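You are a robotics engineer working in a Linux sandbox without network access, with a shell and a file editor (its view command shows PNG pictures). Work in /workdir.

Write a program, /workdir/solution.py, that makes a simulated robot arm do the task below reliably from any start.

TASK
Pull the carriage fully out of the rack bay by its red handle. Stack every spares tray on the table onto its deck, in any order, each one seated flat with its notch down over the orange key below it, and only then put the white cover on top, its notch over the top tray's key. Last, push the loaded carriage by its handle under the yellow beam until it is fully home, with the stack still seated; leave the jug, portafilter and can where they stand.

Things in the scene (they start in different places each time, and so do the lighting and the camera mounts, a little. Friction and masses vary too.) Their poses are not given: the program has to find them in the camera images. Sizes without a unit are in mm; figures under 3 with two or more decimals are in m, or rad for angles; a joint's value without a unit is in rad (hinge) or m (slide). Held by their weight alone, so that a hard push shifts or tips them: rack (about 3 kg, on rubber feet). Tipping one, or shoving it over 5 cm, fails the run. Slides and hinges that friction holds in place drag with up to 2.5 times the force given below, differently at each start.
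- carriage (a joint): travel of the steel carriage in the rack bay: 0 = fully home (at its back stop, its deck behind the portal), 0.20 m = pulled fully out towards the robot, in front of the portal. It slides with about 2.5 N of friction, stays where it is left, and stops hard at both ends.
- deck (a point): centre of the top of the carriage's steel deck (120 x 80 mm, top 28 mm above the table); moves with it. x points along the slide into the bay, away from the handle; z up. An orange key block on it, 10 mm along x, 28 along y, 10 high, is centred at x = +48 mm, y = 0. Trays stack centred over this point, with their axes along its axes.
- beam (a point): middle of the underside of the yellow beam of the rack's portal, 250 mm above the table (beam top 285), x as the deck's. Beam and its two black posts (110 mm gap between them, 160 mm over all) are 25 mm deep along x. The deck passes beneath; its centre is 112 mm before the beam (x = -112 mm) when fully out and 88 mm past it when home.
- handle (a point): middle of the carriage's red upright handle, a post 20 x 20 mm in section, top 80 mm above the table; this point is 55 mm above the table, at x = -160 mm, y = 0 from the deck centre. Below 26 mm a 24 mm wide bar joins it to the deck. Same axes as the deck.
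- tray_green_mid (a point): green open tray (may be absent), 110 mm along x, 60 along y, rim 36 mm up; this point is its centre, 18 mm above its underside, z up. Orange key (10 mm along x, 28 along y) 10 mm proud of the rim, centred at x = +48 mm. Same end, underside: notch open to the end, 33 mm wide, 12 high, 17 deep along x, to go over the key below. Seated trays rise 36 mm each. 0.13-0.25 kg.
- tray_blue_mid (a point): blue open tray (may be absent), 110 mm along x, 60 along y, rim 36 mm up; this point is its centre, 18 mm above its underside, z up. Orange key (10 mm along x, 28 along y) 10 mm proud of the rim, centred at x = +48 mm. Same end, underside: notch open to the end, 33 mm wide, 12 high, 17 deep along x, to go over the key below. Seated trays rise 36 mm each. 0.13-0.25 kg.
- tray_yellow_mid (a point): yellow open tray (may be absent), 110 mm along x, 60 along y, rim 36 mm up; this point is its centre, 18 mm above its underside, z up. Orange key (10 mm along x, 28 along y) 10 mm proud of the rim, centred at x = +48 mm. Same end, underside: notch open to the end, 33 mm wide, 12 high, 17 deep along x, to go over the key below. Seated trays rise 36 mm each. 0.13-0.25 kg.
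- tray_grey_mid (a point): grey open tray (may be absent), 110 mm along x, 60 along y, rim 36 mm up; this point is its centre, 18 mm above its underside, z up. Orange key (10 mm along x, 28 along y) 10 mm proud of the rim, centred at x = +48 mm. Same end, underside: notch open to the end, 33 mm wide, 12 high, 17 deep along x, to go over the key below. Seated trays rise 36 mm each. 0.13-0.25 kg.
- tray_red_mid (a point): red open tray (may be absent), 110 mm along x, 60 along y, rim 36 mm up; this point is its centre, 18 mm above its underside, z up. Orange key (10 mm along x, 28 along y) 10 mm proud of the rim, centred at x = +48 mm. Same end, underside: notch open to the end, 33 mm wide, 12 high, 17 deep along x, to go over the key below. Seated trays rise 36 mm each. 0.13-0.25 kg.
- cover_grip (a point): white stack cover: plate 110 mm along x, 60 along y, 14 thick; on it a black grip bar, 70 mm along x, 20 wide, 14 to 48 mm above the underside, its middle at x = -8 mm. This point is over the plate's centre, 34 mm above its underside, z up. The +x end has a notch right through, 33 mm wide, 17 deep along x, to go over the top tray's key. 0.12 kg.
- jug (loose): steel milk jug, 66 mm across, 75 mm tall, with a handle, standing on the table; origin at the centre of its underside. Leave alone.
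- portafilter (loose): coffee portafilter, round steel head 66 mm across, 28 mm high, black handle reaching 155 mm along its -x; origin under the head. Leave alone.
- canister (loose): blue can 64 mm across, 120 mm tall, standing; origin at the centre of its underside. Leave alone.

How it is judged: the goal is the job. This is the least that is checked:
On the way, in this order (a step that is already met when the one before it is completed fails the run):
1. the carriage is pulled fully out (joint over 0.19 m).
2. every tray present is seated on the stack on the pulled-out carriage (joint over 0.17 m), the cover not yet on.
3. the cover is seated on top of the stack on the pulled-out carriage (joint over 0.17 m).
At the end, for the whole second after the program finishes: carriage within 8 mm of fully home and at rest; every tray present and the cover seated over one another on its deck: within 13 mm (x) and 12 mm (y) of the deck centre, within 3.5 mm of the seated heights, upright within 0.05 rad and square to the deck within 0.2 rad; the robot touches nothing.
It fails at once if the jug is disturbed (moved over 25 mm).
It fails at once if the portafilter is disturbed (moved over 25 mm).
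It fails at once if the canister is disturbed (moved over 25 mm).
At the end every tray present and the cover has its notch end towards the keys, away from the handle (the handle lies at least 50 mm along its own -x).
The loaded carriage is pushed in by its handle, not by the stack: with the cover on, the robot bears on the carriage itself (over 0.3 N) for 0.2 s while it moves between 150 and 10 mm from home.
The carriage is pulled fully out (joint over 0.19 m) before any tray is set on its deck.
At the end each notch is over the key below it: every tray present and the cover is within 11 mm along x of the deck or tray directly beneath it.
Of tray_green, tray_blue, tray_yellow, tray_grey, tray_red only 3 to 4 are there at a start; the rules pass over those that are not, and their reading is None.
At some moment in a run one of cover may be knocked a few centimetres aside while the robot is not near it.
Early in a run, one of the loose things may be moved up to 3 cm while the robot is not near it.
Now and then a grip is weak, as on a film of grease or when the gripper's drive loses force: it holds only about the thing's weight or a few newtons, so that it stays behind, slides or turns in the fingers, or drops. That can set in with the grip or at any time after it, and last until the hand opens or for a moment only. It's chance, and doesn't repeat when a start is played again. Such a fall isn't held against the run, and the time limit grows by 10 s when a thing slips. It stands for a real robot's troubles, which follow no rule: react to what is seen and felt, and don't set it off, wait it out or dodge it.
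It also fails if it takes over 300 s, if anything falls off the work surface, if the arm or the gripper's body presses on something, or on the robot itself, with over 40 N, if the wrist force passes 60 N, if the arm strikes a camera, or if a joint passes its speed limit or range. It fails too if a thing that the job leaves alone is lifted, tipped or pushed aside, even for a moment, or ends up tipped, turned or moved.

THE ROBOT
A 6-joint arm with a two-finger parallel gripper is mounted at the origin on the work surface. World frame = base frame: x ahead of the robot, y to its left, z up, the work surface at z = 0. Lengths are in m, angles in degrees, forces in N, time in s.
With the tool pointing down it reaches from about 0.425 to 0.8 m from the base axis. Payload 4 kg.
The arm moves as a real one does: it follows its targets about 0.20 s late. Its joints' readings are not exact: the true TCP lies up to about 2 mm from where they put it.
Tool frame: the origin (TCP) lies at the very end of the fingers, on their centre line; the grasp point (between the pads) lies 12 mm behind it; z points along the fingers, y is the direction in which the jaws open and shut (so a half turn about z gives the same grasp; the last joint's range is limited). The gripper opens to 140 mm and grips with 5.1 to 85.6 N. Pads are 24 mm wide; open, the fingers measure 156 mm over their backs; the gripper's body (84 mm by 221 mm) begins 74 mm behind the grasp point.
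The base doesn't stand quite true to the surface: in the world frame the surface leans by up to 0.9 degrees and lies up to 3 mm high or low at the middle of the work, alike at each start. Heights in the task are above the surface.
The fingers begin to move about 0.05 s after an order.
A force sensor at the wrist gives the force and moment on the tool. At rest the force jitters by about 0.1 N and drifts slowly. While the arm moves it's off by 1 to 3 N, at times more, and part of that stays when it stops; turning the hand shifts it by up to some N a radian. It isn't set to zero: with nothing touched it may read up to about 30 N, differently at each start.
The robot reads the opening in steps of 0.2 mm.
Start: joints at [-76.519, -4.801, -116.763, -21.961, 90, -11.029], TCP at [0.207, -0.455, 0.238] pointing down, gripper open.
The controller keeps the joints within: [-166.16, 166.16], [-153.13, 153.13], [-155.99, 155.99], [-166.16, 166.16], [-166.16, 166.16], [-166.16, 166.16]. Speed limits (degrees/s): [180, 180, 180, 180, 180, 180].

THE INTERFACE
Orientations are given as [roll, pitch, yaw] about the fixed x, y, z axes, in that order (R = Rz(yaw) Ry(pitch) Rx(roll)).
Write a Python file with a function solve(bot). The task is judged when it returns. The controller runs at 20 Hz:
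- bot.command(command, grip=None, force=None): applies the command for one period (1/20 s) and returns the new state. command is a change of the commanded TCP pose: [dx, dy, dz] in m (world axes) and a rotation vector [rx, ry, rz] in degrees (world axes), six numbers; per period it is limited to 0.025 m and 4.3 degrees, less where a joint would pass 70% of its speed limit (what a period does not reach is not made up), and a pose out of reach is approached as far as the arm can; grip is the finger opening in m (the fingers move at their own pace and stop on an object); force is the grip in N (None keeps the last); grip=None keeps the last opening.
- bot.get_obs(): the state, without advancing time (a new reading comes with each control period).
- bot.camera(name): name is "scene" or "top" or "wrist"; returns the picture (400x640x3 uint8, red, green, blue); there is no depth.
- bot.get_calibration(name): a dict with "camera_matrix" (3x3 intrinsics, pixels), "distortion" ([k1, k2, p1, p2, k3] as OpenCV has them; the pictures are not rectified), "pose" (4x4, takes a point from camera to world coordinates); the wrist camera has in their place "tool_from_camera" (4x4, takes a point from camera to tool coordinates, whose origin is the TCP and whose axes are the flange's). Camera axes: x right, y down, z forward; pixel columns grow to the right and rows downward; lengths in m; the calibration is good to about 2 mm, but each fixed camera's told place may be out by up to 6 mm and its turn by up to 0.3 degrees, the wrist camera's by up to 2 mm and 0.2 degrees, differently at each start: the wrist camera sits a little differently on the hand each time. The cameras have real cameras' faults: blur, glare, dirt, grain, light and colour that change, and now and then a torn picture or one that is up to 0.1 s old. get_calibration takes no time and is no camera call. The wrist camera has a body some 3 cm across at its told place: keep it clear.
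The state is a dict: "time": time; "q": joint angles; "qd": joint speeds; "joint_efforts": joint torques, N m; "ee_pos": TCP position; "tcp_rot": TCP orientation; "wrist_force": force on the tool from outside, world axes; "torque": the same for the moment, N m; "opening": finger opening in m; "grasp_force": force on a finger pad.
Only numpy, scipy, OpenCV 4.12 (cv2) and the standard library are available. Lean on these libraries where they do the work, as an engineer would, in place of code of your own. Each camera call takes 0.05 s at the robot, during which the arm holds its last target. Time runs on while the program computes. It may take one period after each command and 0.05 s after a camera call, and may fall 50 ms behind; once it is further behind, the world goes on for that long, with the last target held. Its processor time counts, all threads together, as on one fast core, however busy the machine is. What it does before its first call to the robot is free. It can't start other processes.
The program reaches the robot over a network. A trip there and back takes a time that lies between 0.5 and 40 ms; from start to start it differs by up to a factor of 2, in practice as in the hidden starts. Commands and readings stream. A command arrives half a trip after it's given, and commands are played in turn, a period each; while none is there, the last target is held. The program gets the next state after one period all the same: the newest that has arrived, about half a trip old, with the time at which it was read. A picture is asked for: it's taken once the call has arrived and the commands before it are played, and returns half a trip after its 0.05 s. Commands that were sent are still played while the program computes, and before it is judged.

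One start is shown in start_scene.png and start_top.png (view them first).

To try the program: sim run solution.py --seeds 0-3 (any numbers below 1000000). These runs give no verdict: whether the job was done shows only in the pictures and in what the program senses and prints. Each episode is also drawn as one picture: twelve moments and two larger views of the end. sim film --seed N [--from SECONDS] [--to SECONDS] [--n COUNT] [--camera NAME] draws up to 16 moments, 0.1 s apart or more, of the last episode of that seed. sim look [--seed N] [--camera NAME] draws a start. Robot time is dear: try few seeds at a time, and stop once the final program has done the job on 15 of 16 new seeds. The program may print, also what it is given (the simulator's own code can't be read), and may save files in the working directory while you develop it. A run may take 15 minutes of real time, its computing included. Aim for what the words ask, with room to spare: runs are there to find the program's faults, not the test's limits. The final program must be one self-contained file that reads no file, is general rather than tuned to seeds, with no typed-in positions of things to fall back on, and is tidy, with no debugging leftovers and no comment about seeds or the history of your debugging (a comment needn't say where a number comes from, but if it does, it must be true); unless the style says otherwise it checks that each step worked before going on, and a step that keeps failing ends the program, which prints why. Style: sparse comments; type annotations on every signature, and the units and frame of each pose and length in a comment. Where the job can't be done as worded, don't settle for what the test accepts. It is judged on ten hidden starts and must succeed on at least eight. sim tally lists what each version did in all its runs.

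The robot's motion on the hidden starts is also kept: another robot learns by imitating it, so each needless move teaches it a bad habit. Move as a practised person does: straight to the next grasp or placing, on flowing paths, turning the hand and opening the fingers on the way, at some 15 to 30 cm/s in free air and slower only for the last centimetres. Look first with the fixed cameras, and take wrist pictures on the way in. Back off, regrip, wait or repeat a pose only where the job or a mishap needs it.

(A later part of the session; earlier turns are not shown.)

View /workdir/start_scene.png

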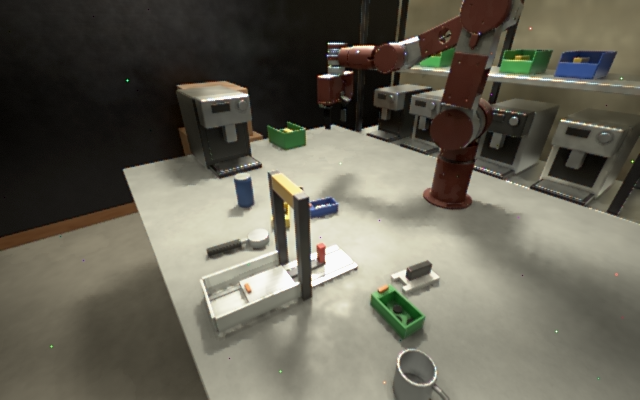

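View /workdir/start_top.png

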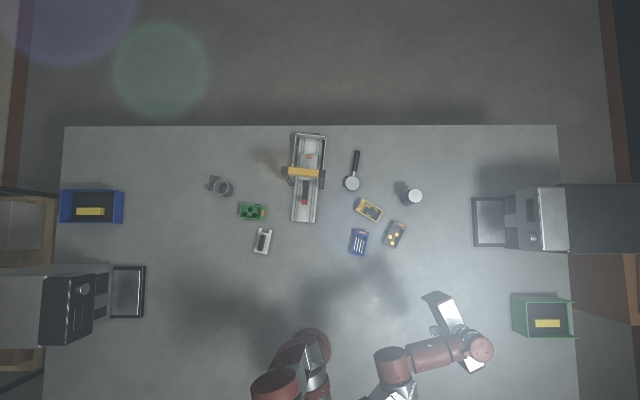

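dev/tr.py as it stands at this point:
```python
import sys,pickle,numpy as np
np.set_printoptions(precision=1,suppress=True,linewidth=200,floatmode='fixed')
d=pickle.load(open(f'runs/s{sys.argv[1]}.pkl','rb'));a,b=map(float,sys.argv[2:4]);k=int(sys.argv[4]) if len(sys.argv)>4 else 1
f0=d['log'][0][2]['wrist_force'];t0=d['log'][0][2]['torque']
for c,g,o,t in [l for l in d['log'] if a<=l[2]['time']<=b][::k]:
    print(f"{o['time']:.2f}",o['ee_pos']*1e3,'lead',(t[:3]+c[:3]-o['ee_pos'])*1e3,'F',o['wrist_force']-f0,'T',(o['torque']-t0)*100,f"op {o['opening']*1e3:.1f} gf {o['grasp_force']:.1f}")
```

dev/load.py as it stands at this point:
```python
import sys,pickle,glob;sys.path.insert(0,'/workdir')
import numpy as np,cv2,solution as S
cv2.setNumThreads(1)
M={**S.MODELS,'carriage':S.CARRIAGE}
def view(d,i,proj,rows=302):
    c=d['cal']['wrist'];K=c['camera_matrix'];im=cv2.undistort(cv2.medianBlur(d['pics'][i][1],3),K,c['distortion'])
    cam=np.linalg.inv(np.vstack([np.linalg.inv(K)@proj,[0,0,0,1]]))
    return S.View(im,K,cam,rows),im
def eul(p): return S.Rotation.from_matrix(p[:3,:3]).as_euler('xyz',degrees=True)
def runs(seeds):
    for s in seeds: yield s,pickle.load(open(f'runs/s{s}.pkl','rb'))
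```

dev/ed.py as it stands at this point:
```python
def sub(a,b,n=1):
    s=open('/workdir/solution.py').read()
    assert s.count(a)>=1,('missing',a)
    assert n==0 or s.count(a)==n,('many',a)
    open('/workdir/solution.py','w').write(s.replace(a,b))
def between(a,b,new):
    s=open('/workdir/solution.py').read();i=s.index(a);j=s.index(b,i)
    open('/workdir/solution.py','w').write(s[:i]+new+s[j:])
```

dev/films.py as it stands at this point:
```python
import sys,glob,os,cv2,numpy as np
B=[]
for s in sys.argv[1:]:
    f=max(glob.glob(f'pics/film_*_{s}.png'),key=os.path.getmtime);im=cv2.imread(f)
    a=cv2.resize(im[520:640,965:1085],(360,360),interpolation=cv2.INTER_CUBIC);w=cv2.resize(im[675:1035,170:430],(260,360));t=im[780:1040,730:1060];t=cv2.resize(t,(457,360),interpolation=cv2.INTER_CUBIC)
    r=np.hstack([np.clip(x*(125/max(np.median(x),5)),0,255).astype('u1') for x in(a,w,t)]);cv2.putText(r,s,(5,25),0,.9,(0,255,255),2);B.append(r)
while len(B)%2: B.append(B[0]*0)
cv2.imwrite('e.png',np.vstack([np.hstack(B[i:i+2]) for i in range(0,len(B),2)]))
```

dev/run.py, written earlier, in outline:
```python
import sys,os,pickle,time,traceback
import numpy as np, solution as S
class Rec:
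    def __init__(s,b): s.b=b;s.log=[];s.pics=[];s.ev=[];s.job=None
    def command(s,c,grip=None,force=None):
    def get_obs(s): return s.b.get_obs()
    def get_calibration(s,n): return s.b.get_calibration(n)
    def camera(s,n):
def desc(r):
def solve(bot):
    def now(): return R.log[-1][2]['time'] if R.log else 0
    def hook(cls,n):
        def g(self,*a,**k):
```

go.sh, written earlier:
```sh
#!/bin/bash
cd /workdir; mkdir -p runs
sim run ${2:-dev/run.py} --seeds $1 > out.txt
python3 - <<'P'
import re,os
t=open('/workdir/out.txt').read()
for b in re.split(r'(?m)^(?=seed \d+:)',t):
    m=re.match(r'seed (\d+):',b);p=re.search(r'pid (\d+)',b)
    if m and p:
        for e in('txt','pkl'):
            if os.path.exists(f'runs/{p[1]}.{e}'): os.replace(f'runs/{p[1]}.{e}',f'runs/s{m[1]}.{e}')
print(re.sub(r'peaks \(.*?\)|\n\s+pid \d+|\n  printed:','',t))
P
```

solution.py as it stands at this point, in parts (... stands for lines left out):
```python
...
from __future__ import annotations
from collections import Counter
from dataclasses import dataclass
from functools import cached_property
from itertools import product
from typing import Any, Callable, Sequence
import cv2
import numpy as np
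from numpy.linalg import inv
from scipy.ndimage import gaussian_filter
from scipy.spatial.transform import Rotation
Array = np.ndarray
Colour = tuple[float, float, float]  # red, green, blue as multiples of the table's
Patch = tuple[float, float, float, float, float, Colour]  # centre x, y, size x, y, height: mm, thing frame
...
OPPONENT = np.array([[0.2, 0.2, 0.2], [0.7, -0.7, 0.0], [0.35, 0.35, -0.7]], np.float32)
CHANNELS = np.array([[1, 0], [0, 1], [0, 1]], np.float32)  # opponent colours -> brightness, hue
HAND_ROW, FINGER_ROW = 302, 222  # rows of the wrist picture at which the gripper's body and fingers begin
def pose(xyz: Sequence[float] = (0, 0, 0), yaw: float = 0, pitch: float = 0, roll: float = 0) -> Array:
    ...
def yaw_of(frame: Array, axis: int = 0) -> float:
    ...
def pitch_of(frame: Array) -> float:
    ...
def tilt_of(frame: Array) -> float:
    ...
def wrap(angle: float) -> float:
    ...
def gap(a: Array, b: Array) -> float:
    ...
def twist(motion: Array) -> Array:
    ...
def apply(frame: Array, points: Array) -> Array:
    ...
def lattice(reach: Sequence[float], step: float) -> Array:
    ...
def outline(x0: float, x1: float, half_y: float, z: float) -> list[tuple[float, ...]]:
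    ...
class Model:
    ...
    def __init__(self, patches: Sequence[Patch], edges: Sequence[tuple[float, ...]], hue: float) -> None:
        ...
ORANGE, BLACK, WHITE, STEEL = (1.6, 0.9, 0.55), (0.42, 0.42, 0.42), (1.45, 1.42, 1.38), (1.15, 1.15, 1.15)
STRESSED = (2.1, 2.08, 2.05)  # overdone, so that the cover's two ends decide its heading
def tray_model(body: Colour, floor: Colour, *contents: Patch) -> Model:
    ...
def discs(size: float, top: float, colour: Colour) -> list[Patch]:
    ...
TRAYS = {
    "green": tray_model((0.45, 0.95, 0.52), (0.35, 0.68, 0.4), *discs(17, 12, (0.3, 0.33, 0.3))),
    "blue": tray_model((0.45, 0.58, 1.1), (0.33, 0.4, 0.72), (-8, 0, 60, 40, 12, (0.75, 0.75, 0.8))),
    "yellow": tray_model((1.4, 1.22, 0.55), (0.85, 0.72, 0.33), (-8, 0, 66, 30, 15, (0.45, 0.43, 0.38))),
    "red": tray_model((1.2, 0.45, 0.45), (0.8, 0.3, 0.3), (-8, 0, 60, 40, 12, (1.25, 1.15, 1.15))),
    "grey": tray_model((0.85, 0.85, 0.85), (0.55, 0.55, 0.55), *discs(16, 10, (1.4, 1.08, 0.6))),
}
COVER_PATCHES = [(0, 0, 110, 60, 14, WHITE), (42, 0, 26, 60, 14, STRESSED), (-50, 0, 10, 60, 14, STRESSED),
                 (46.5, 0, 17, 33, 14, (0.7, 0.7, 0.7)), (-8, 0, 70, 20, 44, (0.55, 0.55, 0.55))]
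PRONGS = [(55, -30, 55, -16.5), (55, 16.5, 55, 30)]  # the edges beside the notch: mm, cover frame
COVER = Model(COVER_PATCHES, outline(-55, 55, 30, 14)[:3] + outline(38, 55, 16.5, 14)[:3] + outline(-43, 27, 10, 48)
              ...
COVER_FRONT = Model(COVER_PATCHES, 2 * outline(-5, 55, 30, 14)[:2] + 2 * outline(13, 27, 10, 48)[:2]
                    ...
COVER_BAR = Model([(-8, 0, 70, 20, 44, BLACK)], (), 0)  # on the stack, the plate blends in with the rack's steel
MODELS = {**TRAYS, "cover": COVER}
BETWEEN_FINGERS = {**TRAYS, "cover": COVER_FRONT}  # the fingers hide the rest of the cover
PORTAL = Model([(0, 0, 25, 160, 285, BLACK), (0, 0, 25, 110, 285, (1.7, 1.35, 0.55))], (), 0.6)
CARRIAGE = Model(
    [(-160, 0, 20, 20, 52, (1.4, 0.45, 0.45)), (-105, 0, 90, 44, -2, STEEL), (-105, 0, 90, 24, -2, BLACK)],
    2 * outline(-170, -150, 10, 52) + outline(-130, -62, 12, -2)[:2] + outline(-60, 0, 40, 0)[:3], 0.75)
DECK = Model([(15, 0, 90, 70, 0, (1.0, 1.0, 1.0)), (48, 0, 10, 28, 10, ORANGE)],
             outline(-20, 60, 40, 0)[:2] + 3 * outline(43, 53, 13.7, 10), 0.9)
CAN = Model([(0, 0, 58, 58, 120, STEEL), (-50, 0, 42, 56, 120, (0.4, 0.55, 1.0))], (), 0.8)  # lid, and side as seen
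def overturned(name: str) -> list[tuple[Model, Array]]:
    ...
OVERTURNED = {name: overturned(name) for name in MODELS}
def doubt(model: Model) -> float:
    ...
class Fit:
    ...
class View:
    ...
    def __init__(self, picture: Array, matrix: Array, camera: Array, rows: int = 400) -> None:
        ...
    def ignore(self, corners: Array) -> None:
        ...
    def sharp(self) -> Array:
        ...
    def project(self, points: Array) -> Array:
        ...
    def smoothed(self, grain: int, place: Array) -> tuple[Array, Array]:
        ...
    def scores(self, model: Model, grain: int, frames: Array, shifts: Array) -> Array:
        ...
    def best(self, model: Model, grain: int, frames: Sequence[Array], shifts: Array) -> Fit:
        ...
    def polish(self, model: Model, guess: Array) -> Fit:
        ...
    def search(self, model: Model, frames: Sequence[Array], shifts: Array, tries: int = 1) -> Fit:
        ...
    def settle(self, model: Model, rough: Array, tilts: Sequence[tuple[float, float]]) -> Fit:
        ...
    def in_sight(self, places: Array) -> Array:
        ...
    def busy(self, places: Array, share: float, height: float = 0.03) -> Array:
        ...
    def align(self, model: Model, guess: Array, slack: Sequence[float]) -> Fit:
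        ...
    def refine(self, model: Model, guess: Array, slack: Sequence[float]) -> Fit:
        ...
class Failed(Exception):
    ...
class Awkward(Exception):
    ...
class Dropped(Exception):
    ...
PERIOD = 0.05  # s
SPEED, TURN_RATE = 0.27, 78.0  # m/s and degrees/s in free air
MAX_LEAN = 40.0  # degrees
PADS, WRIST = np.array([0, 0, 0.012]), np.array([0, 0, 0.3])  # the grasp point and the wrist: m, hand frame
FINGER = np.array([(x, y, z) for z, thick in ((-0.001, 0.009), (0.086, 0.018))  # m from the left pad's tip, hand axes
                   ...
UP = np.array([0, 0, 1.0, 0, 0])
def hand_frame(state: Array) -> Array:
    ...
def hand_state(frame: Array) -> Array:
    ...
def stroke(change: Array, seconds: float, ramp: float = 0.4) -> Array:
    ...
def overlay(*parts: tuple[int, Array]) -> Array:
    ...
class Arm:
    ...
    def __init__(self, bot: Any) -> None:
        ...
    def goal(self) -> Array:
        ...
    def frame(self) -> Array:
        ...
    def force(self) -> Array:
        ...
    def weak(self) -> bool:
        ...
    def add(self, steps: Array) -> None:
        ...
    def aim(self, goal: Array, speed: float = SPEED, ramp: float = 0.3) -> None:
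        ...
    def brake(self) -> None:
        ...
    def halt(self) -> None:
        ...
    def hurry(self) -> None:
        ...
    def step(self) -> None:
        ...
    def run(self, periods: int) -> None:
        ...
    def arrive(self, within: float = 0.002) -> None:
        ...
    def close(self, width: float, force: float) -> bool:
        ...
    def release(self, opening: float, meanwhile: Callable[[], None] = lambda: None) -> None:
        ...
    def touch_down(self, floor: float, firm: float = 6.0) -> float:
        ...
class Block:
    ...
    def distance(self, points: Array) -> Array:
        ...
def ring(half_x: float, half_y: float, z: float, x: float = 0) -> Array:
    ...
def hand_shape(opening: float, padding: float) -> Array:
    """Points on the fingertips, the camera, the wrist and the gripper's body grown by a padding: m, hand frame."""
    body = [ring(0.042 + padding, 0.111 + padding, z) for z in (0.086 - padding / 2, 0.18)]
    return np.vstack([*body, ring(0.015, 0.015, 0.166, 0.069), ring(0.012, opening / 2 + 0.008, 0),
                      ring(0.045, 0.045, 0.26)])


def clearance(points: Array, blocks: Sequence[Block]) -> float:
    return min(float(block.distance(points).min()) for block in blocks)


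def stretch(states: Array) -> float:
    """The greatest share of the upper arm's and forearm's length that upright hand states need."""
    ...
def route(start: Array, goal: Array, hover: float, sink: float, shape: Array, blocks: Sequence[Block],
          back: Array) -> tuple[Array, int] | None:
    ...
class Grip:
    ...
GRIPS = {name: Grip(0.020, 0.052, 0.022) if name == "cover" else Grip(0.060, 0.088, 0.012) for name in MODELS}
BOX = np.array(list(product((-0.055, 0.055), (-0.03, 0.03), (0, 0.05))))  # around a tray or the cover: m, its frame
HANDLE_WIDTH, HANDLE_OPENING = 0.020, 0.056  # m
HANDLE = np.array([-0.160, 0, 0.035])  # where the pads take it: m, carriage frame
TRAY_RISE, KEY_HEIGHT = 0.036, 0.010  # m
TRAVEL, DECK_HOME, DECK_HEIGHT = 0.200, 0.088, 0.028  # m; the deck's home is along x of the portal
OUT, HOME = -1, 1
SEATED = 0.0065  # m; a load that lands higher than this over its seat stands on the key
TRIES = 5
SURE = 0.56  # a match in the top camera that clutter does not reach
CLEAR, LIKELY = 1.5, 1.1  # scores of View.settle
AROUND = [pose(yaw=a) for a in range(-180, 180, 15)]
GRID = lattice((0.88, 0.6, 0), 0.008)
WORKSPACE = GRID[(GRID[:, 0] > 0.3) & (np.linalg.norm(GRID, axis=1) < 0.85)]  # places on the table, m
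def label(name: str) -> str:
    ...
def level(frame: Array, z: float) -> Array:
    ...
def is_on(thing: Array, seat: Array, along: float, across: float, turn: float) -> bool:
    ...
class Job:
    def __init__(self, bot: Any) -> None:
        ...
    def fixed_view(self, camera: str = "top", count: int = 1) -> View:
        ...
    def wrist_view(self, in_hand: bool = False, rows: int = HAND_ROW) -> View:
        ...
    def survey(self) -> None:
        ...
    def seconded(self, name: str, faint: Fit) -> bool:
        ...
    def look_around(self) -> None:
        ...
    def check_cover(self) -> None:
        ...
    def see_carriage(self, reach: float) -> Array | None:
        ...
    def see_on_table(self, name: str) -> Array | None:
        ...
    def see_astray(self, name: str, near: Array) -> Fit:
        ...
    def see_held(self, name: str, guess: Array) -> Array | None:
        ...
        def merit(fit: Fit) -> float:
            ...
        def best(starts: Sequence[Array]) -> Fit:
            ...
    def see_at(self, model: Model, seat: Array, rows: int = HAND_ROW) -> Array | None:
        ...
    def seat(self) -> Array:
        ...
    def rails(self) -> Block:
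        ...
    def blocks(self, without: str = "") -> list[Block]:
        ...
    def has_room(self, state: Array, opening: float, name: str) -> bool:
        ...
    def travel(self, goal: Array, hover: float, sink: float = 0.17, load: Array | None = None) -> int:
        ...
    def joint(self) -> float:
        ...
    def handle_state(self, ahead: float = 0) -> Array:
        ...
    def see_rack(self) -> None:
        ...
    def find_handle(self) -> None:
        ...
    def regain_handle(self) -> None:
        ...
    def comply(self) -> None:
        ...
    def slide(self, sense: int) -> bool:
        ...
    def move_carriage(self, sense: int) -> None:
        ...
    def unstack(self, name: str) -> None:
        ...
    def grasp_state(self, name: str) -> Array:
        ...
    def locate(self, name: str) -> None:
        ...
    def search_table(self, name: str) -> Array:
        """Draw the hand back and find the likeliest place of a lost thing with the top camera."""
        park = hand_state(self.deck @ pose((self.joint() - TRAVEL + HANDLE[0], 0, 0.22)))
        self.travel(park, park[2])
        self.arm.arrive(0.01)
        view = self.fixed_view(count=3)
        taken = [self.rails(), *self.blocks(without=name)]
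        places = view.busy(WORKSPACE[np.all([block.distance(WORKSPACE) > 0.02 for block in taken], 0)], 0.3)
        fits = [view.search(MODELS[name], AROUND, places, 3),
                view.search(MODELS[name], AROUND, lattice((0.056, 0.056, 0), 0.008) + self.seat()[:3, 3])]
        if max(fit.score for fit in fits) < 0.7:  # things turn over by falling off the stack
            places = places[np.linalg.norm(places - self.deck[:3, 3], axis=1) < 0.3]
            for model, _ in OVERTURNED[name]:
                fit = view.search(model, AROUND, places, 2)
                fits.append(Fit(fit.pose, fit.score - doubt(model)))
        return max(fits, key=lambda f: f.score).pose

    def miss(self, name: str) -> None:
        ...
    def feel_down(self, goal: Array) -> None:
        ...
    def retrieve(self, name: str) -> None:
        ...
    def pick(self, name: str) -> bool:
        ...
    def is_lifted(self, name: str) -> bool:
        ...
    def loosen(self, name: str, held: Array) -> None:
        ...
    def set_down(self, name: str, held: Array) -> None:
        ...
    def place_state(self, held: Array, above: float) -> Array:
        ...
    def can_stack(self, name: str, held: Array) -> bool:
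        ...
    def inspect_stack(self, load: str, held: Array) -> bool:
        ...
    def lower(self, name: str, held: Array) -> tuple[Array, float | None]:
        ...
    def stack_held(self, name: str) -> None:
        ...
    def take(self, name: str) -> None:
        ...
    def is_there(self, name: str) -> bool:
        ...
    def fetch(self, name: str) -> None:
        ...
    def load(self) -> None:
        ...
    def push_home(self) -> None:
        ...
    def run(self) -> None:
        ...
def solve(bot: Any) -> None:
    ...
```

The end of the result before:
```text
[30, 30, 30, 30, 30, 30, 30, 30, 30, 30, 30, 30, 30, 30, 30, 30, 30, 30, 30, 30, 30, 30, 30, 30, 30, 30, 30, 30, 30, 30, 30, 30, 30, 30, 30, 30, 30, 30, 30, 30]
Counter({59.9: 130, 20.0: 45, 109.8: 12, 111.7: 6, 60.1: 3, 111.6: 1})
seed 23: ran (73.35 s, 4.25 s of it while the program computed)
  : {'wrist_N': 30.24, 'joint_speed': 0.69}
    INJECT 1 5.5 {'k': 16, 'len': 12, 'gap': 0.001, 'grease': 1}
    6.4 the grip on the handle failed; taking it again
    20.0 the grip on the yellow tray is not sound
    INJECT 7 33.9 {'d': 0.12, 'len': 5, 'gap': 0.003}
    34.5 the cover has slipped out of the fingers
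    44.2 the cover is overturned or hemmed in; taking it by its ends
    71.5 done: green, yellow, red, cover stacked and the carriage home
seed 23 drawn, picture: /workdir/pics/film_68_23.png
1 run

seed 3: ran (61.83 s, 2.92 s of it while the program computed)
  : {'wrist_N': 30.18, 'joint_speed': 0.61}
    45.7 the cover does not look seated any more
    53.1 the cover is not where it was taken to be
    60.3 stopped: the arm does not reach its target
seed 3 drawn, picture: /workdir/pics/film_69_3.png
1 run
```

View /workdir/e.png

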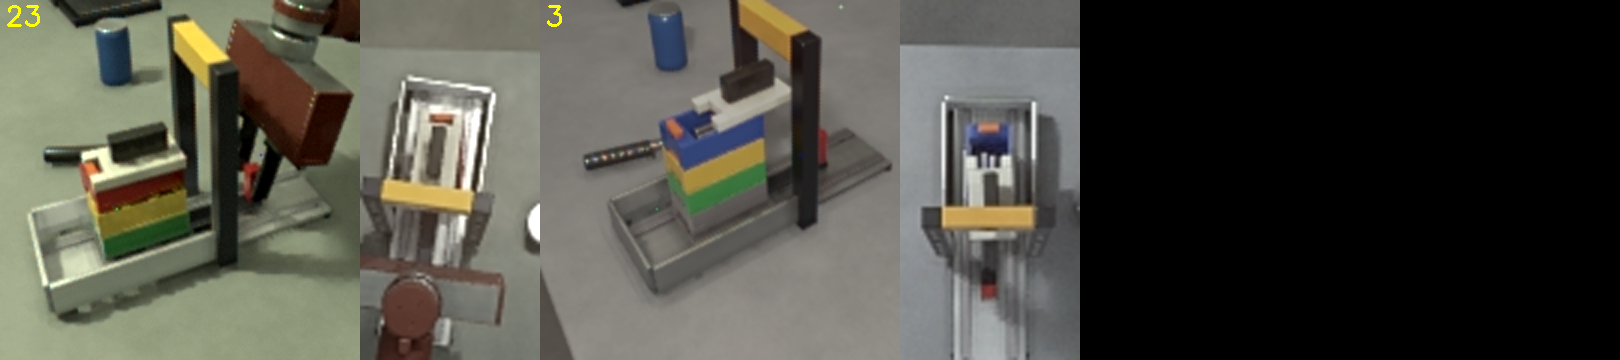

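```bash
cd /workdir && grep -v "search \[\|refine \[\|settle \[\|fetch\|take \[\|look_around" runs/s3.txt | awk '$1>45' | cut -c1-190; python3 dev/tr.py 3 51.4 60.3 6; python3 - <<'E'
import sys;sys.path.insert(0,'dev')
from load import *
d=pickle.load(open('runs/s3.pkl','rb'));print(d['log'][-1][2]['q'],d['log'][-1][3],d['log'][-1][2]['tcp_rot'])
E
grep -v "search \[\|refine \[\|settle \[\|travel\|fetch\|take \[\|look_around" runs/s23.txt | awk '$1>34' | cut -c1-150
```

```text
 45.69 move_carriage ['1'] -> None
 45.69 push_home [] -> None
 45.69 PRINT the cover does not look seated any more
 45.69 unstack ['cover'] -> None
 45.69 check_cover [] -> None
 45.69 travel [] -> 33
 47.93 see_astray ['cover'] -> [1.29] (733.9 -14.1 171.9 | r0.1 p-1.4 y4.70)
 47.93 travel [] -> 13
 49.96 see_astray ['cover'] -> [1.29] (732.7 -14.1 173.1 | r0.3 p0.0 y4.43)
 49.96 locate ['cover'] -> None
 49.96 travel [] -> 19
 52.79 feel_down [] -> None
 53.14 pick ['cover'] -> False
 53.14 PRINT the cover is not where it was taken to be
 53.34 travel [] -> 37
 55.34 search_table ['cover'] -> (311.0 40.0 0.0 | r0.0 p0.0 y-17.70)
 55.34 miss ['cover'] -> None
 55.34 travel [] -> 21
 60.27 PRINT stopped: the arm does not reach its target
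51.44 [709.2 -15.0 320.5] lead [ 17.3   0.8 -12.1] F [0.6 0.3 1.8] T [ 3.3  7.7 -4.2] op 62.4 gf 0.0
51.74 [733.0 -14.8 300.0] lead [  3.9   0.7 -26.0] F [-0.5  0.1  0.4] T [ 0.5 39.1 -3.7] op 60.1 gf 0.0
52.04 [737.5 -14.4 268.6] lead [ -0.7   0.4 -28.3] F [-0.2  0.3  0.4] T [ 0.7 45.7 -4.3] op 59.9 gf 0.0
52.34 [737.2 -14.2 238.6] lead [-0.3  0.2 -7.7] F [-0.4  0.2 -0.5] T [ 0.2 47.9 -4.6] op 59.9 gf 0.0
52.64 [737.3 -14.1 229.3] lead [ -0.4   0.1 -10.4] F [-0.0  0.4  0.1] T [-0.1 45.6 -4.0] op 59.9 gf 0.0
52.94 [739.1 -10.7 222.3] lead [-0.8 -3.2  3.2] F [7.2 8.5 6.8] T [ 158.4 -100.2    1.2] op 51.1 gf 4.9
53.24 [737.6 -13.5 223.9] lead [ 0.7 -0.4  1.6] F [-0.1  0.7 -0.2] T [ 4.4 45.6 -2.9] op 3.5 gf 0.0
53.54 [737.9 -14.0 225.9] lead [ 0.4  0.1 15.9] F [-0.2  0.1 -0.5] T [-1.8 45.7 -4.8] op 50.9 gf 0.0
53.84 [738.0 -13.9 261.6] lead [-12.1  -0.2  40.1] F [ 0.4  0.2 -0.6] T [ 1.0 42.2 -3.9] op 52.0 gf 0.0
54.14 [705.9 -14.7 309.2] lead [-54.4  -0.5   0.8] F [0.3 0.6 1.5] T [ 1.2 32.7 -4.0] op 52.0 gf 0.0
54.44 [629.9 -15.7 314.5] lead [-58.5  -0.7  -4.5] F [ 0.3  0.4 -1.2] T [ 1.6 29.1 -4.5] op 52.0 gf 0.0
54.74 [550.2 -16.9 313.7] lead [-58.9  -0.7 -23.2] F [0.3 1.3 0.2] T [ 2.9 17.7 -4.2] op 52.0 gf 0.0
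55.04 [470.3 -18.1 282.6] lead [-46.7  -0.5 -31.3] F [-0.7  0.2  0.3] T [ 3.4 10.7 -3.7] op 52.0 gf 0.0
55.34 [423.8 -18.6 255.6] lead [-5.9 -0.1 -7.6] F [-0.5  0.3  0.3] T [ 4.2  6.2 -3.8] op 52.0 gf 0.0
56.17 [417.7 -18.6 247.0] lead [-10.8   4.4 -19.7] F [0.1 0.3 1.1] T [ 2.4 -3.9 -3.6] op 52.0 gf 0.0
56.48 [387.4  -6.9 213.1] lead [-46.3  19.5 -34.8] F [ 0.5 -0.3  0.1] T [ 1.3 -7.5 -4.2] op 53.6 gf 0.0
56.77 [320.8  21.0 167.4] lead [-39.7  16.0 -34.8] F [-0.5 -0.1 -1.4] T [ 6.5  9.2 -4.3] op 114.8 gf 0.0
57.08 [292.6  38.6 154.1] lead [-16.6   0.5 -29.1] F [-1.3  0.4 -1.4] T [ 6.8  7.9 -4.0] op 140.0 gf 0.0
57.38 [290.9  40.3 153.7] lead [-14.9  -1.2 -28.7] F [-0.2  0.2 -0.1] T [ 3.3 -4.2 -3.4] op 140.0 gf 0.0
57.67 [290.8  40.6 153.8] lead [-14.8  -1.5 -28.8] F [0.1 0.2 0.1] T [ 3.3 -5.0 -4.0] op 140.0 gf 0.0
57.98 [290.7  40.6 153.8] lead [ -7.3  -0.8 -14.4] F [0.0 0.2 0.0] T [ 2.9 -4.7 -3.9] op 140.0 gf 0.0
58.27 [290.4  41.0 153.7] lead [-14.4  -2.0 -28.7] F [-0.2  0.2  0.1] T [ 3.0 -4.6 -3.7] op 140.0 gf 0.0
58.58 [290.3  41.3 153.6] lead [-14.2  -2.2 -28.6] F [-0.1  0.1  0.1] T [ 2.9 -4.5 -3.8] op 140.0 gf 0.0
58.88 [290.2  41.3 153.6] lead [-14.2  -2.2 -28.6] F [-0.3  0.1  0.0] T [ 2.6 -4.7 -4.3] op 140.0 gf 0.0
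59.17 [290.3  41.2 153.6] lead [-3.2 -0.4 -6.3] F [-0.2  0.2  0.1] T [ 2.2 -4.7 -3.9] op 140.0 gf 0.0
59.48 [290.2  41.1 153.6] lead [-13.6  -1.9 -27.4] F [-0.1  0.2  0.0] T [ 3.0 -4.4 -4.0] op 140.0 gf 0.0
59.77 [290.2  41.0 153.6] lead [-14.2  -1.9 -28.6] F [-0.1  0.2  0.2] T [ 1.9 -4.8 -3.8] op 140.0 gf 0.0
60.08 [290.2  41.0 153.6] lead [-14.2  -1.9 -28.6] F [-0.2  0.2  0.1] T [ 1.8 -4.5 -3.9] op 140.0 gf 0.0
[ -11.07338392  -50.98891168 -155.76999578  -13.15953215   90.06963754
  -12.56590542] [ 2.76011824e-01  3.90903072e-02  1.25000000e-01  1.48935505e+00
 -5.15212872e-16] [-179.57915473    1.56754976    1.49729332]
 34.47 PRINT the cover has slipped out of the fingers
 35.72 see_astray ['cover'] -> [1.06] (660.2 7.7 144.1 | r26.1 p4.8 y-64.28)
 37.80 search_table ['cover'] -> (583.0 157.0 0.0 | r0.0 p0.0 y2.70)
 39.92 see_astray ['cover'] -> [1.33] (524.4 190.9 51.0 | r124.0 p-0.6 y4.59)
 42.05 search_table ['cover'] -> (506.0 155.0 0.0 | r0.0 p0.0 y2.70)
 44.19 see_astray ['cover'] -> [1.20] (523.3 190.8 54.6 | r-124.3 p-9.0 y-174.64)
 44.19 locate ['cover'] -> None
 44.19 PRINT the cover is overturned or hemmed in; taking it by its ends
 48.65 feel_down [] -> None
 54.40 set_down ['cover'] -> None
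 54.40 retrieve ['cover'] -> None
 56.80 see_astray ['cover'] -> [1.55] (606.8 249.1 2.0 | r-0.9 p-1.1 y120.26)
 56.80 locate ['cover'] -> None
 61.34 see_on_table ['cover'] -> (607.8 247.1 0.0 | r0.0 p0.0 y120.26)
 62.59 pick ['cover'] -> True
 64.74 see_held ['cover'] -> (2.7 0.0 -22.4 | r-0.3 p0.5 y0.11)
 65.78 lower ['cover'] -> (2.7 0.0 -22.4 | r-0.3 p0.5 y0.11), 0.0009 seat (606.1 10.2 137.5 | r0.0 p0.0 y-6.44) hand (604.6 10.4 160.8 | r-0.0 p-0.2 y
 65.97 see_at [] -> (608.3 9.6 138.1 | r-0.5 p0.3 y-6.22)
 65.97 stack_held ['cover'] -> None
 65.97 load [] -> None
 68.02 check_cover [] -> None
 71.52 see_carriage [] -> (804.6 -13.2 28.0 | r0.0 p0.0 y-6.72)
 71.52 slide ['1'] -> True deck (804.6 -12.7 28.0 | r0.0 p0.0 y-6.50) j 0.0000 mount 0.12
 71.52 move_carriage ['1'] -> None
 71.52 push_home [] -> None
 71.52 check_cover [] -> None
 71.52 PRINT done: green, yellow, red, cover stacked and the carriage home
```

```bash
cd /workdir && cat > dev/e22.py <<'E'
import sys,re;sys.path.insert(0,'dev')
from ed import *
between('''    """Points on the fingertips, the camera''','def clearance(','''    """Points on the fingers, the camera, the wrist and the gripper's body grown by a padding: m, hand frame."""
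    body = [ring(0.042 + padding, 0.111 + padding, z) for z in (0.086 - padding / 2, 0.18)]
    fingers = [ring(0.012, opening / 2 + 0.008, 0), ring(0.02, opening / 2 + 0.016, 0.05)]
    return np.vstack([*body, *fingers, ring(0.015, 0.015, 0.166, 0.069), ring(0.045, 0.045, 0.26)])


''')
sub('''        places = view.busy(WORKSPACE[np.all([block.distance(WORKSPACE) > 0.02 for block in taken], 0)], 0.3)
''','''        places = WORKSPACE[np.linalg.norm(WORKSPACE, axis=1) > 0.425]  # within the arm's reach
        places = view.busy(places[np.all([block.distance(places) > 0.02 for block in taken], 0)], 0.3)
''')
E
python3 dev/e22.py && python3 -c "import solution" && awk 'length>120{print FNR": "length}' solution.py && cp solution.py dev/v5.py && sim run solution.py --seeds 208-211 | grep -v "drawn\|printed" | sed 's/peaks (.*limit)//' && sim run solution.py --seeds 212-215 | grep -v "drawn\|printed" | sed 's/peaks (.*limit)//' && python3 dev/films.py 208 209 210 211 212 213 214 215
```

View /workdir/e.png

```text
seed 208: ran (45.67 s, 0.67 s of it while the program computed)
  : {'wrist_N': 35.32, 'joint_speed': 0.52}
    done: yellow, green, red, grey, cover stacked and the carriage home
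seed 209: ran (44.68 s, 0.68 s of it while the program computed)
  : {'wrist_N': 22.58, 'joint_speed': 0.58}
    done: red, blue, grey, yellow, cover stacked and the carriage home
seed 210: ran (46.16 s, 0.71 s of it while the program computed)
  : {'wrist_N': 21.53, 'joint_speed': 0.57}
    done: yellow, red, blue, grey, cover stacked and the carriage home
seed 211: ran (39.58 s, 0.61 s of it while the program computed)
  : {'wrist_N': 19.86, 'joint_speed': 0.56}
    the grip on the red tray is not sound
    done: grey, red, green, cover stacked and the carriage home
4 run
seed 212: ran (38.36 s, 0.67 s of it while the program computed)
  : {'wrist_N': 30.29, 'joint_speed': 0.39}
    the grip on the blue tray is not sound
    done: red, blue, yellow, cover stacked and the carriage home
seed 213: ran (45.0 s, 0.72 s of it while the program computed)
  : {'wrist_N': 23.95, 'joint_speed': 0.56}
    done: red, green, blue, grey, cover stacked and the carriage home
seed 214: ran (45.38 s, 0.7 s of it while the program computed)
  : {'wrist_N': 27.03, 'joint_speed': 0.49}
    the grip on the cover is not sound
    done: blue, grey, yellow, green, cover stacked and the carriage home
seed 215: ran (46.27 s, 0.68 s of it while the program computed)
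  : {'wrist_N': 28.59, 'joint_speed': 0.46}
    done: blue, yellow, red, grey, cover stacked and the carriage home
4 run
```

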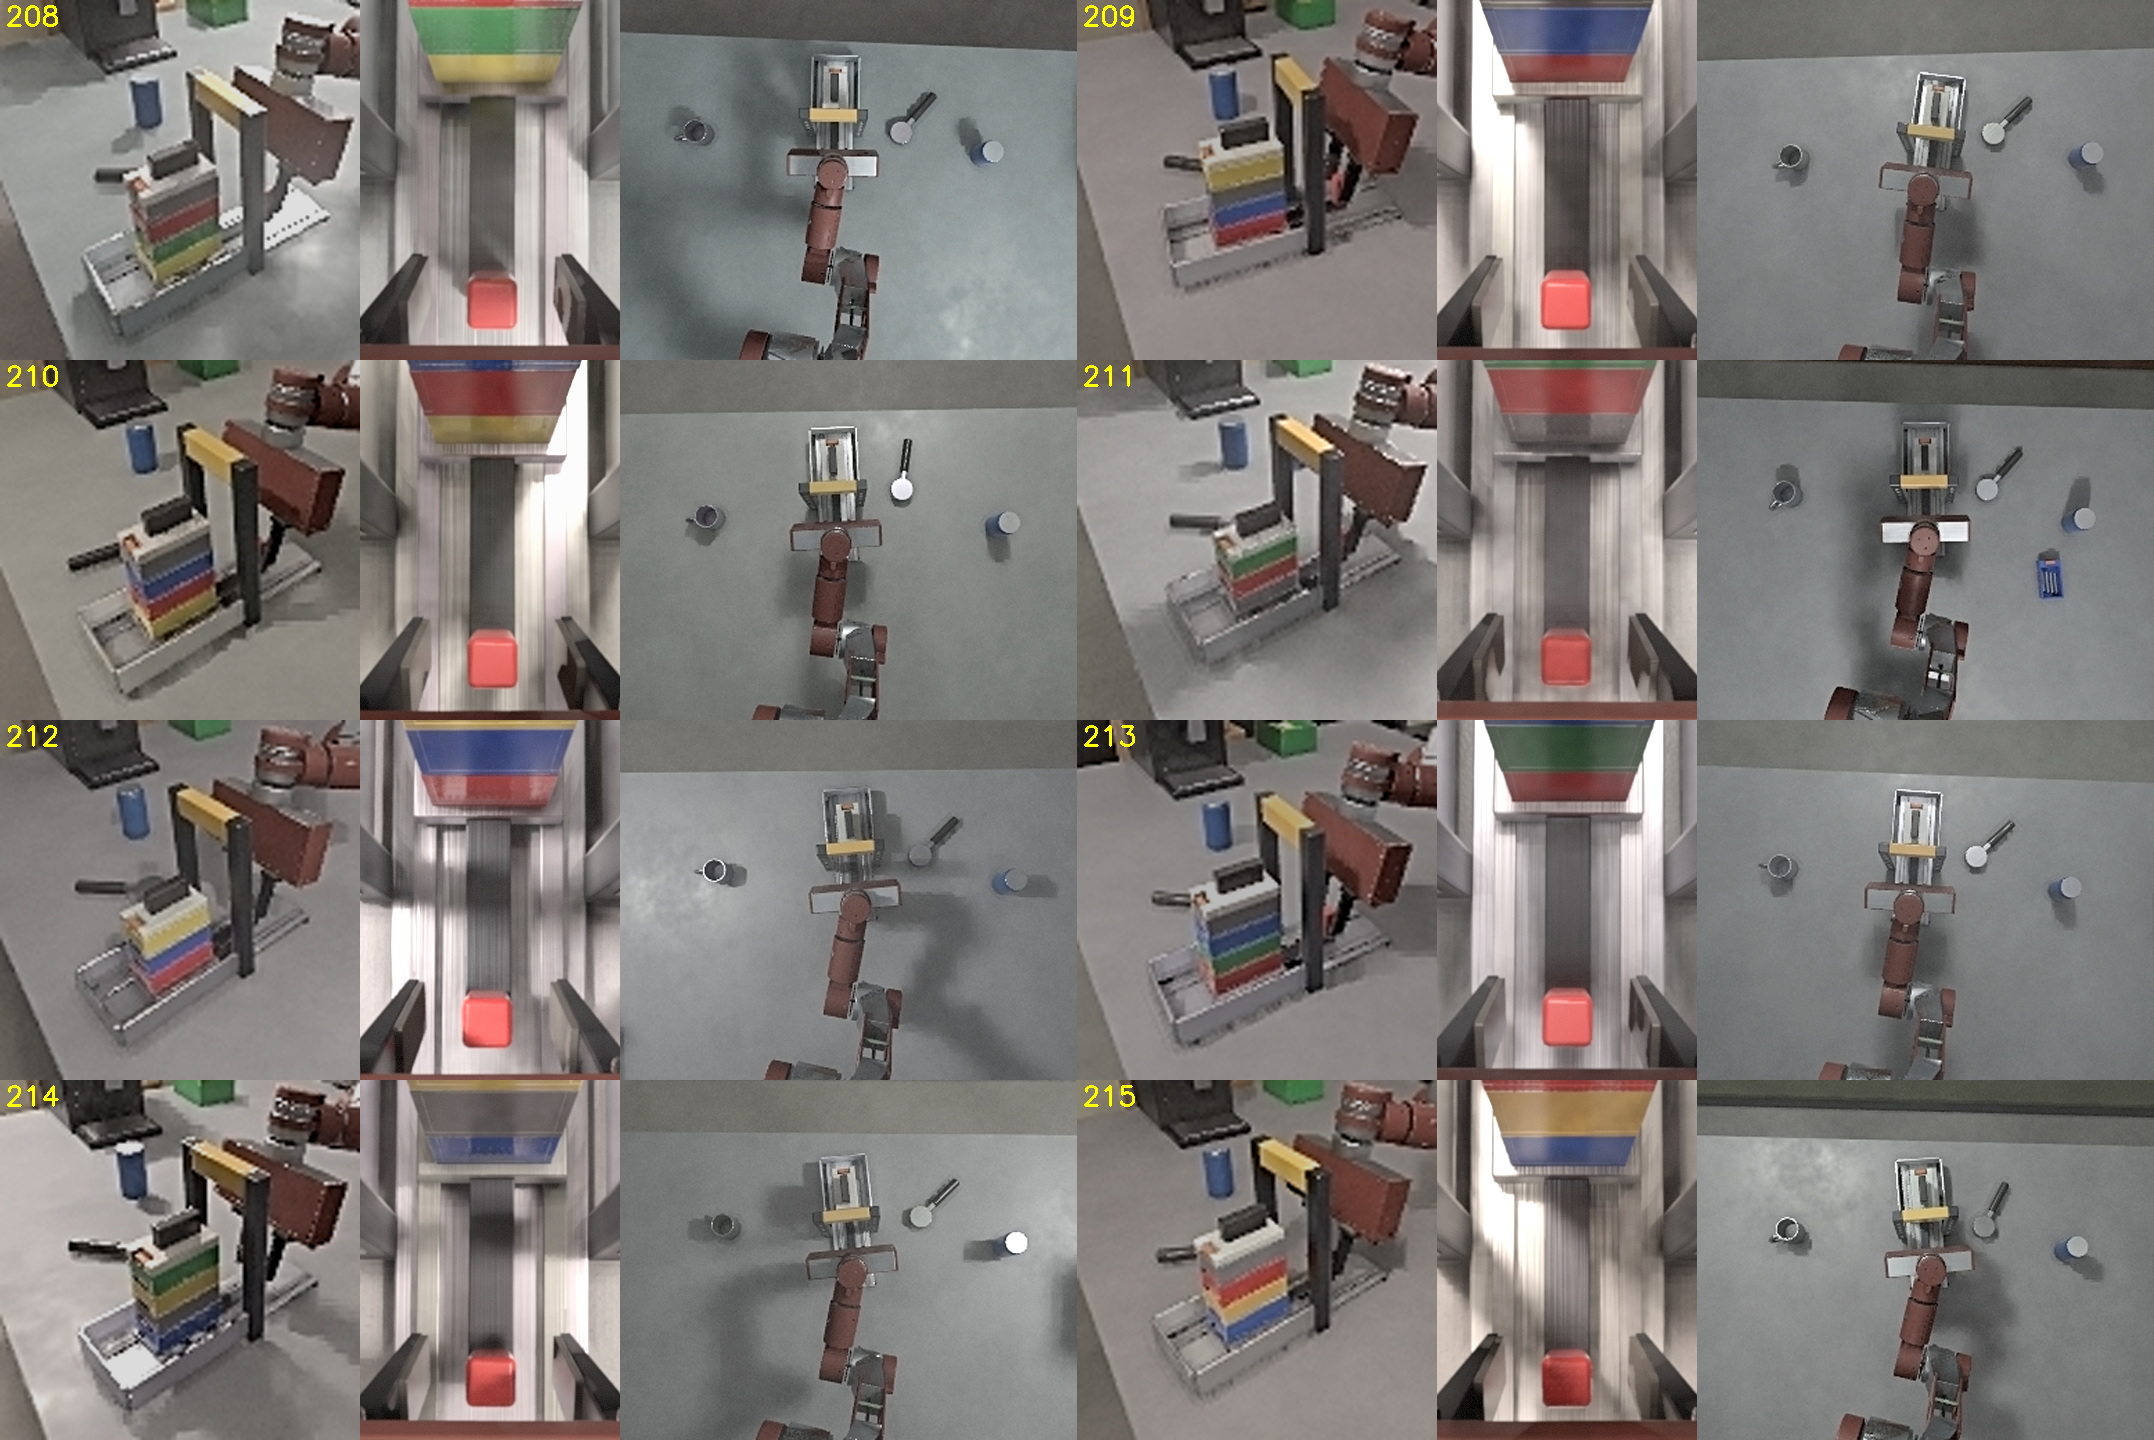

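```bash
cd /workdir && cat > dev/surv.py <<'E'
import sys;sys.path.insert(0,'/workdir/dev');sys.path.insert(0,'/workdir')
import run,solution as S
S.Job.run=lambda self:self.survey()
solve=run.solve
E
dev/go.sh 211 dev/surv.py; cat runs/s211.txt | cut -c1-140; python3 - <<'E'
import pickle,cv2,numpy as np
d=pickle.load(open('runs/s211.pkl','rb'))
cv2.imwrite('m.png',np.vstack([cv2.resize(im[120:290,180:460,::-1],None,fx=4,fy=4,interpolation=cv2.INTER_CUBIC) for im in(d['pics'][0][1],)]+[cv2.resize(d['end']['scene'][100:320,140:500,::-1],(1120,684))]))
E
ls dev; ls looks 2>/dev/null | head -5; ls pics | grep look | head -3
```

View /workdir/m.png

```text
seed 211: ran (2.46 s, 0.65 s of it while the program computed)
  : {'wrist_N': 0.11, 'joint_speed': 0.0}
    0.0 done:  stacked and the carriage home
1 run

  0.00     pic2 search ['portal'] [0.84] (705.0 -4.0 0.0 | r0.0 p0.0 y1.30) 0.036s
  0.00     pic2 search ['green'] [0.67] (586.0 -249.0 0.0 | r0.0 p0.0 y-90.00) 0.084s
  0.00     pic2 search ['blue'] [0.41] (635.0 -393.0 0.0 | r0.0 p0.0 y-79.40) 0.084s
  0.00     pic2 search ['yellow'] [0.41] (465.0 -208.0 0.0 | r0.0 p0.0 y99.70) 0.084s
  0.00     pic2 search ['red'] [0.78] (596.0 250.0 0.0 | r0.0 p0.0 y16.30) 0.084s
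  0.00     pic2 search ['grey'] [0.73] (465.0 225.0 0.0 | r0.0 p0.0 y-96.70) 0.088s
  0.00     pic2 search ['cover'] [0.83] (464.0 -205.0 0.0 | r0.0 p0.0 y101.00) 0.088s
  0.00     pic2 search ['can'] [0.68] (644.0 -441.0 0.0 | r0.0 p0.0 y-66.60) 0.084s
  0.00 survey [] -> None deck (774.1 -5.4 28.0 | r0.0 p0.0 y1.30) j 0.0190 mount 0.36
  0.00 PRINT done:  stacked and the carriage home
a1.py
a2.py
a3.py
a4.py
a5.py
a6.py
a7.py
cfg.json
cfg2.json
det.py
e1.py
e10.py
e11.py
e12.py
e13.py
e14.py
e15.py
e16.py
e17.py
e18.py
e19.py
e2.py
e20.py
e21.py
e22.py
e3.py
e4.py
e5.py
e6.py
e7.py
e8.py
e9.py
ed.py
ends.py
explore.py
films.py
go.sh
inject.py
kin.py
load.py
part1.py
part2.py
prof.py
rect.py
run.py
show.py
snap.py
surv.py
t1.py
t2.py
t3.py
t4.py
t_ast.py
t_at.py
t_at2.py
t_cov.py
t_cov2.py
t_cv.py
t_cv2.py
t_cv3.py
t_held.py
t_key.py
t_mask.py
t_rest.py
t_route.py
t_top.py
tr.py
v3.py
v4.py
v5.py
vis.py
t100.png
t101.png
t102.png
t103.png
t104.png
look_1.png
look_2.png
look_3.png
```

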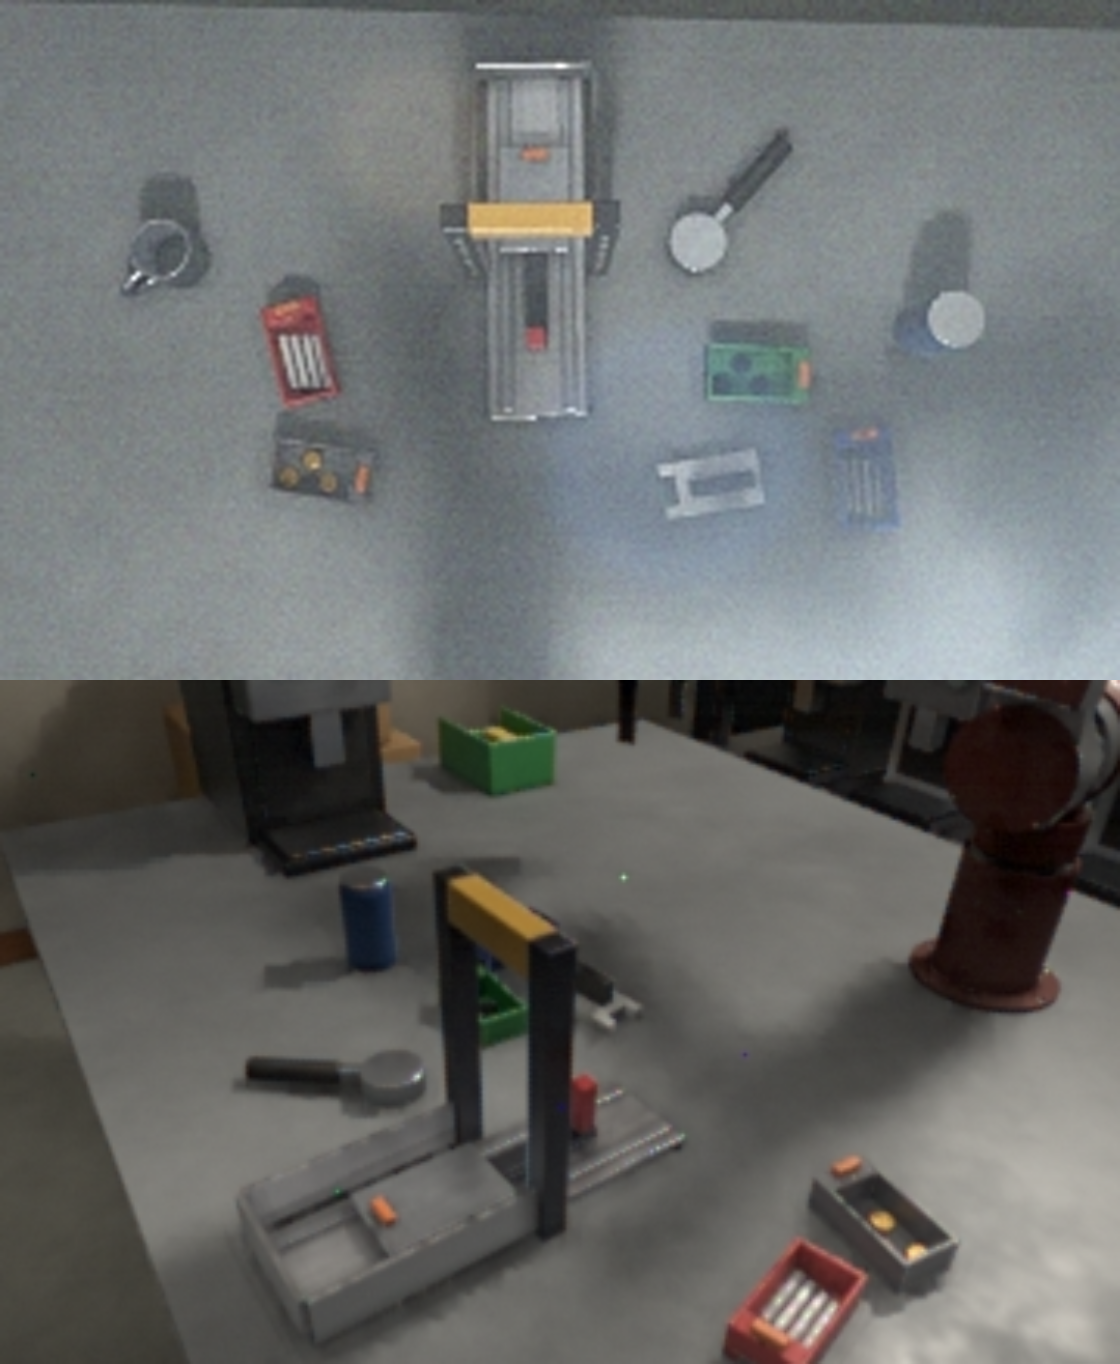

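```bash
cd /workdir && cat dev/det.py; ls looks | wc -l; ls *.pkl snaps snap 2>/dev/null | head -30; cat dev/snap.py; sed -n '/    def busy/,/    def align/p' solution.py
```

```text
import pickle,cv2,numpy as np,time
cv2.setNumThreads(1)
RES=.004
def rect(img,cal,z,res=RES,x0=.28,y0=-.6,nx=150,ny=300):
    X,Y=np.meshgrid(x0+np.arange(nx)*res,y0+np.arange(ny)*res,indexing='ij')
    P=np.stack([X,Y,X*0+z],-1); T=cal['pose']; C=(P-T[:3,3])@T[:3,:3]; u=C@cal['camera_matrix'].T; u=(u[...,:2]/u[...,2:]).astype('f4')
    return cv2.remap(img,u,None,cv2.INTER_LINEAR)
OPP=np.array([[.15,.15,.15],[.7,-.7,0],[.35,.35,-.7]],'f4')
def ratio(r):
    bg=cv2.medianBlur(r,45).astype('f4')+4
    return (r+np.float32(4))/bg
KEY=(1.7,.85,.45)
def tray(c,inner,extra=()): return [((0,0,110,60),c),((-8,0,82,48),inner),*extra,((48,0,10,28),KEY)]
LOOKS={'green':tray((.35,1,.4),(.2,.55,.25)),'blue':tray((.3,.45,1.1),(.5,.55,.8)),'yellow':tray((1.4,1.15,.35),(.55,.45,.2)),
'red':tray((1.3,.35,.35),(.8,.25,.25),[((-8,0,58,36),(1.2,1.1,1.1))]),
'grey':tray((.85,.85,.85),(.5,.5,.5),[((x,y,15,15),(1.4,1,.5)) for x,y in((14,-7),(-8,8),(-28,-7))]),
'cover':[((-8.5,0,93,60),(1.5,1.5,1.45)),((46,23,18,14),(1.5,1.5,1.45)),((46,-23,18,14),(1.5,1.5,1.45)),((-8,0,70,20),(.35,.35,.35))]}
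def templ(look,yaw):
    g=(np.arange(39*4)-39*2+.5)*RES*250;X,Y=np.meshgrid(g,g,indexing='ij');c,s=np.cos(yaw),np.sin(yaw);U=c*X+s*Y;V=-s*X+c*Y
    T=np.zeros(X.shape+(3,),'f4')
    for (x,y,w,h),col in look: T[(abs(U-x)<w/2)&(abs(V-y)<h/2)]=OPP@(np.array(col)-1)
    M=((abs(U)<63)&(abs(V)<38)).astype('f4')
    T=cv2.GaussianBlur(cv2.resize(T,(39,39),interpolation=cv2.INTER_AREA),(0,0),.7);M=cv2.resize(M,(39,39),interpolation=cv2.INTER_AREA)
    return T/np.linalg.norm(T),M
YAWS=np.radians(np.arange(-180,180,10))
def build(): return {k:[templ(v,y) for y in YAWS] for k,v in LOOKS.items()}
def detect(img,cal,TT):
    R=ratio(rect(img,cal,.03));D=(R-1)@OPP.T;E=(D*D).sum(-1)
    N=[np.sqrt(np.maximum(cv2.matchTemplate(E,m,cv2.TM_CCORR),0)+.5) for t,m in TT['red']]
    out={}
    for k in TT:
        S=np.array([cv2.matchTemplate(D,t,cv2.TM_CCORR)/n for (t,m),n in zip(TT[k],N)])
        a,i,j=np.unravel_index(S.argmax(),S.shape)
        flip=S[(a+18)%36,max(i-3,0):i+4,max(j-3,0):j+4].max()
        out[k]=(S[a,i,j],.28+(i+19)*RES,-.6+(j+19)*RES,YAWS[a],flip)
    return out,R
if __name__=='__main__':
    TT=build();P={k:[] for k in LOOKS}
    for s in range(16):
        d=pickle.load(open(f'data/s{s}.pkl','rb'));t=time.process_time()
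        o,R=detect(d['img']['top'][0],d['cal']['top'],TT)
        print(s,round(time.process_time()-t,2),' | '.join(f'{k} {v[0]:.2f}/{v[4]:.2f} {v[1]:.2f} {v[2]:.2f} {np.degrees(v[3]):.0f}' for k,v in o.items()))
        for k,v in o.items():
            if v[0]>.68:
                g=(np.arange(160)-80)*.001;U,V=np.meshgrid(g,g,indexing='ij');c,sn=np.cos(v[3]),np.sin(v[3])
                P[k].append(cv2.remap(R,((v[2]+sn*U+c*V+.6)/RES).astype('f4'),((v[1]+c*U-sn*V-.28)/RES).astype('f4'),cv2.INTER_CUBIC))
    for k,v in P.items():
        m=np.mean(v,0);print(k,len(v),'rim',m[40:120,[53,106]].mean((0,1)).round(2),'key',m[125:131,72:88].mean((0,1)).round(2),'in',m[35:110,62:98].mean((0,1)).round(2))
    cv2.imwrite('m.png',cv2.resize(np.hstack([np.clip(np.mean(v,0)*128,0,255).astype('u1') for v in P.values()])[...,::-1],None,fx=2,fy=2))
60
import numpy as np, pickle, os, time
def solve(bot):
    o=bot.get_obs()
    d={'obs':o,'cal':{n:bot.get_calibration(n) for n in('scene','top','wrist')}}
    d['img']={n:[bot.camera(n) for _ in range(3)] for n in('scene','top')}
    print(os.getpid(), bot.get_obs()['time'])
    pickle.dump(d,open(f'/workdir/data/snap_{os.getpid()}.pkl','wb'))
    def busy(self, places: Array, share: float, height: float = 0.03) -> Array:
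        """The share of the places (m) at which, `height` m up, the picture varies most."""
        fine, projection = self.smoothed(10, places.mean(0))
        detail = np.linalg.norm(fine - cv2.GaussianBlur(fine, (0, 0), 4), axis=2)
        rays = apply(projection, places + (0, 0, height))
        pixels = (rays[:, None, :2] / rays[:, None, 2:]).astype(np.float32)
        value = cv2.remap(cv2.GaussianBlur(detail, (0, 0), 4), pixels, None, cv2.INTER_LINEAR).ravel()
        return places[value >= np.quantile(value, 1 - share)]

    def align(self, model: Model, guess: Array, slack: Sequence[float]) -> Fit:
```

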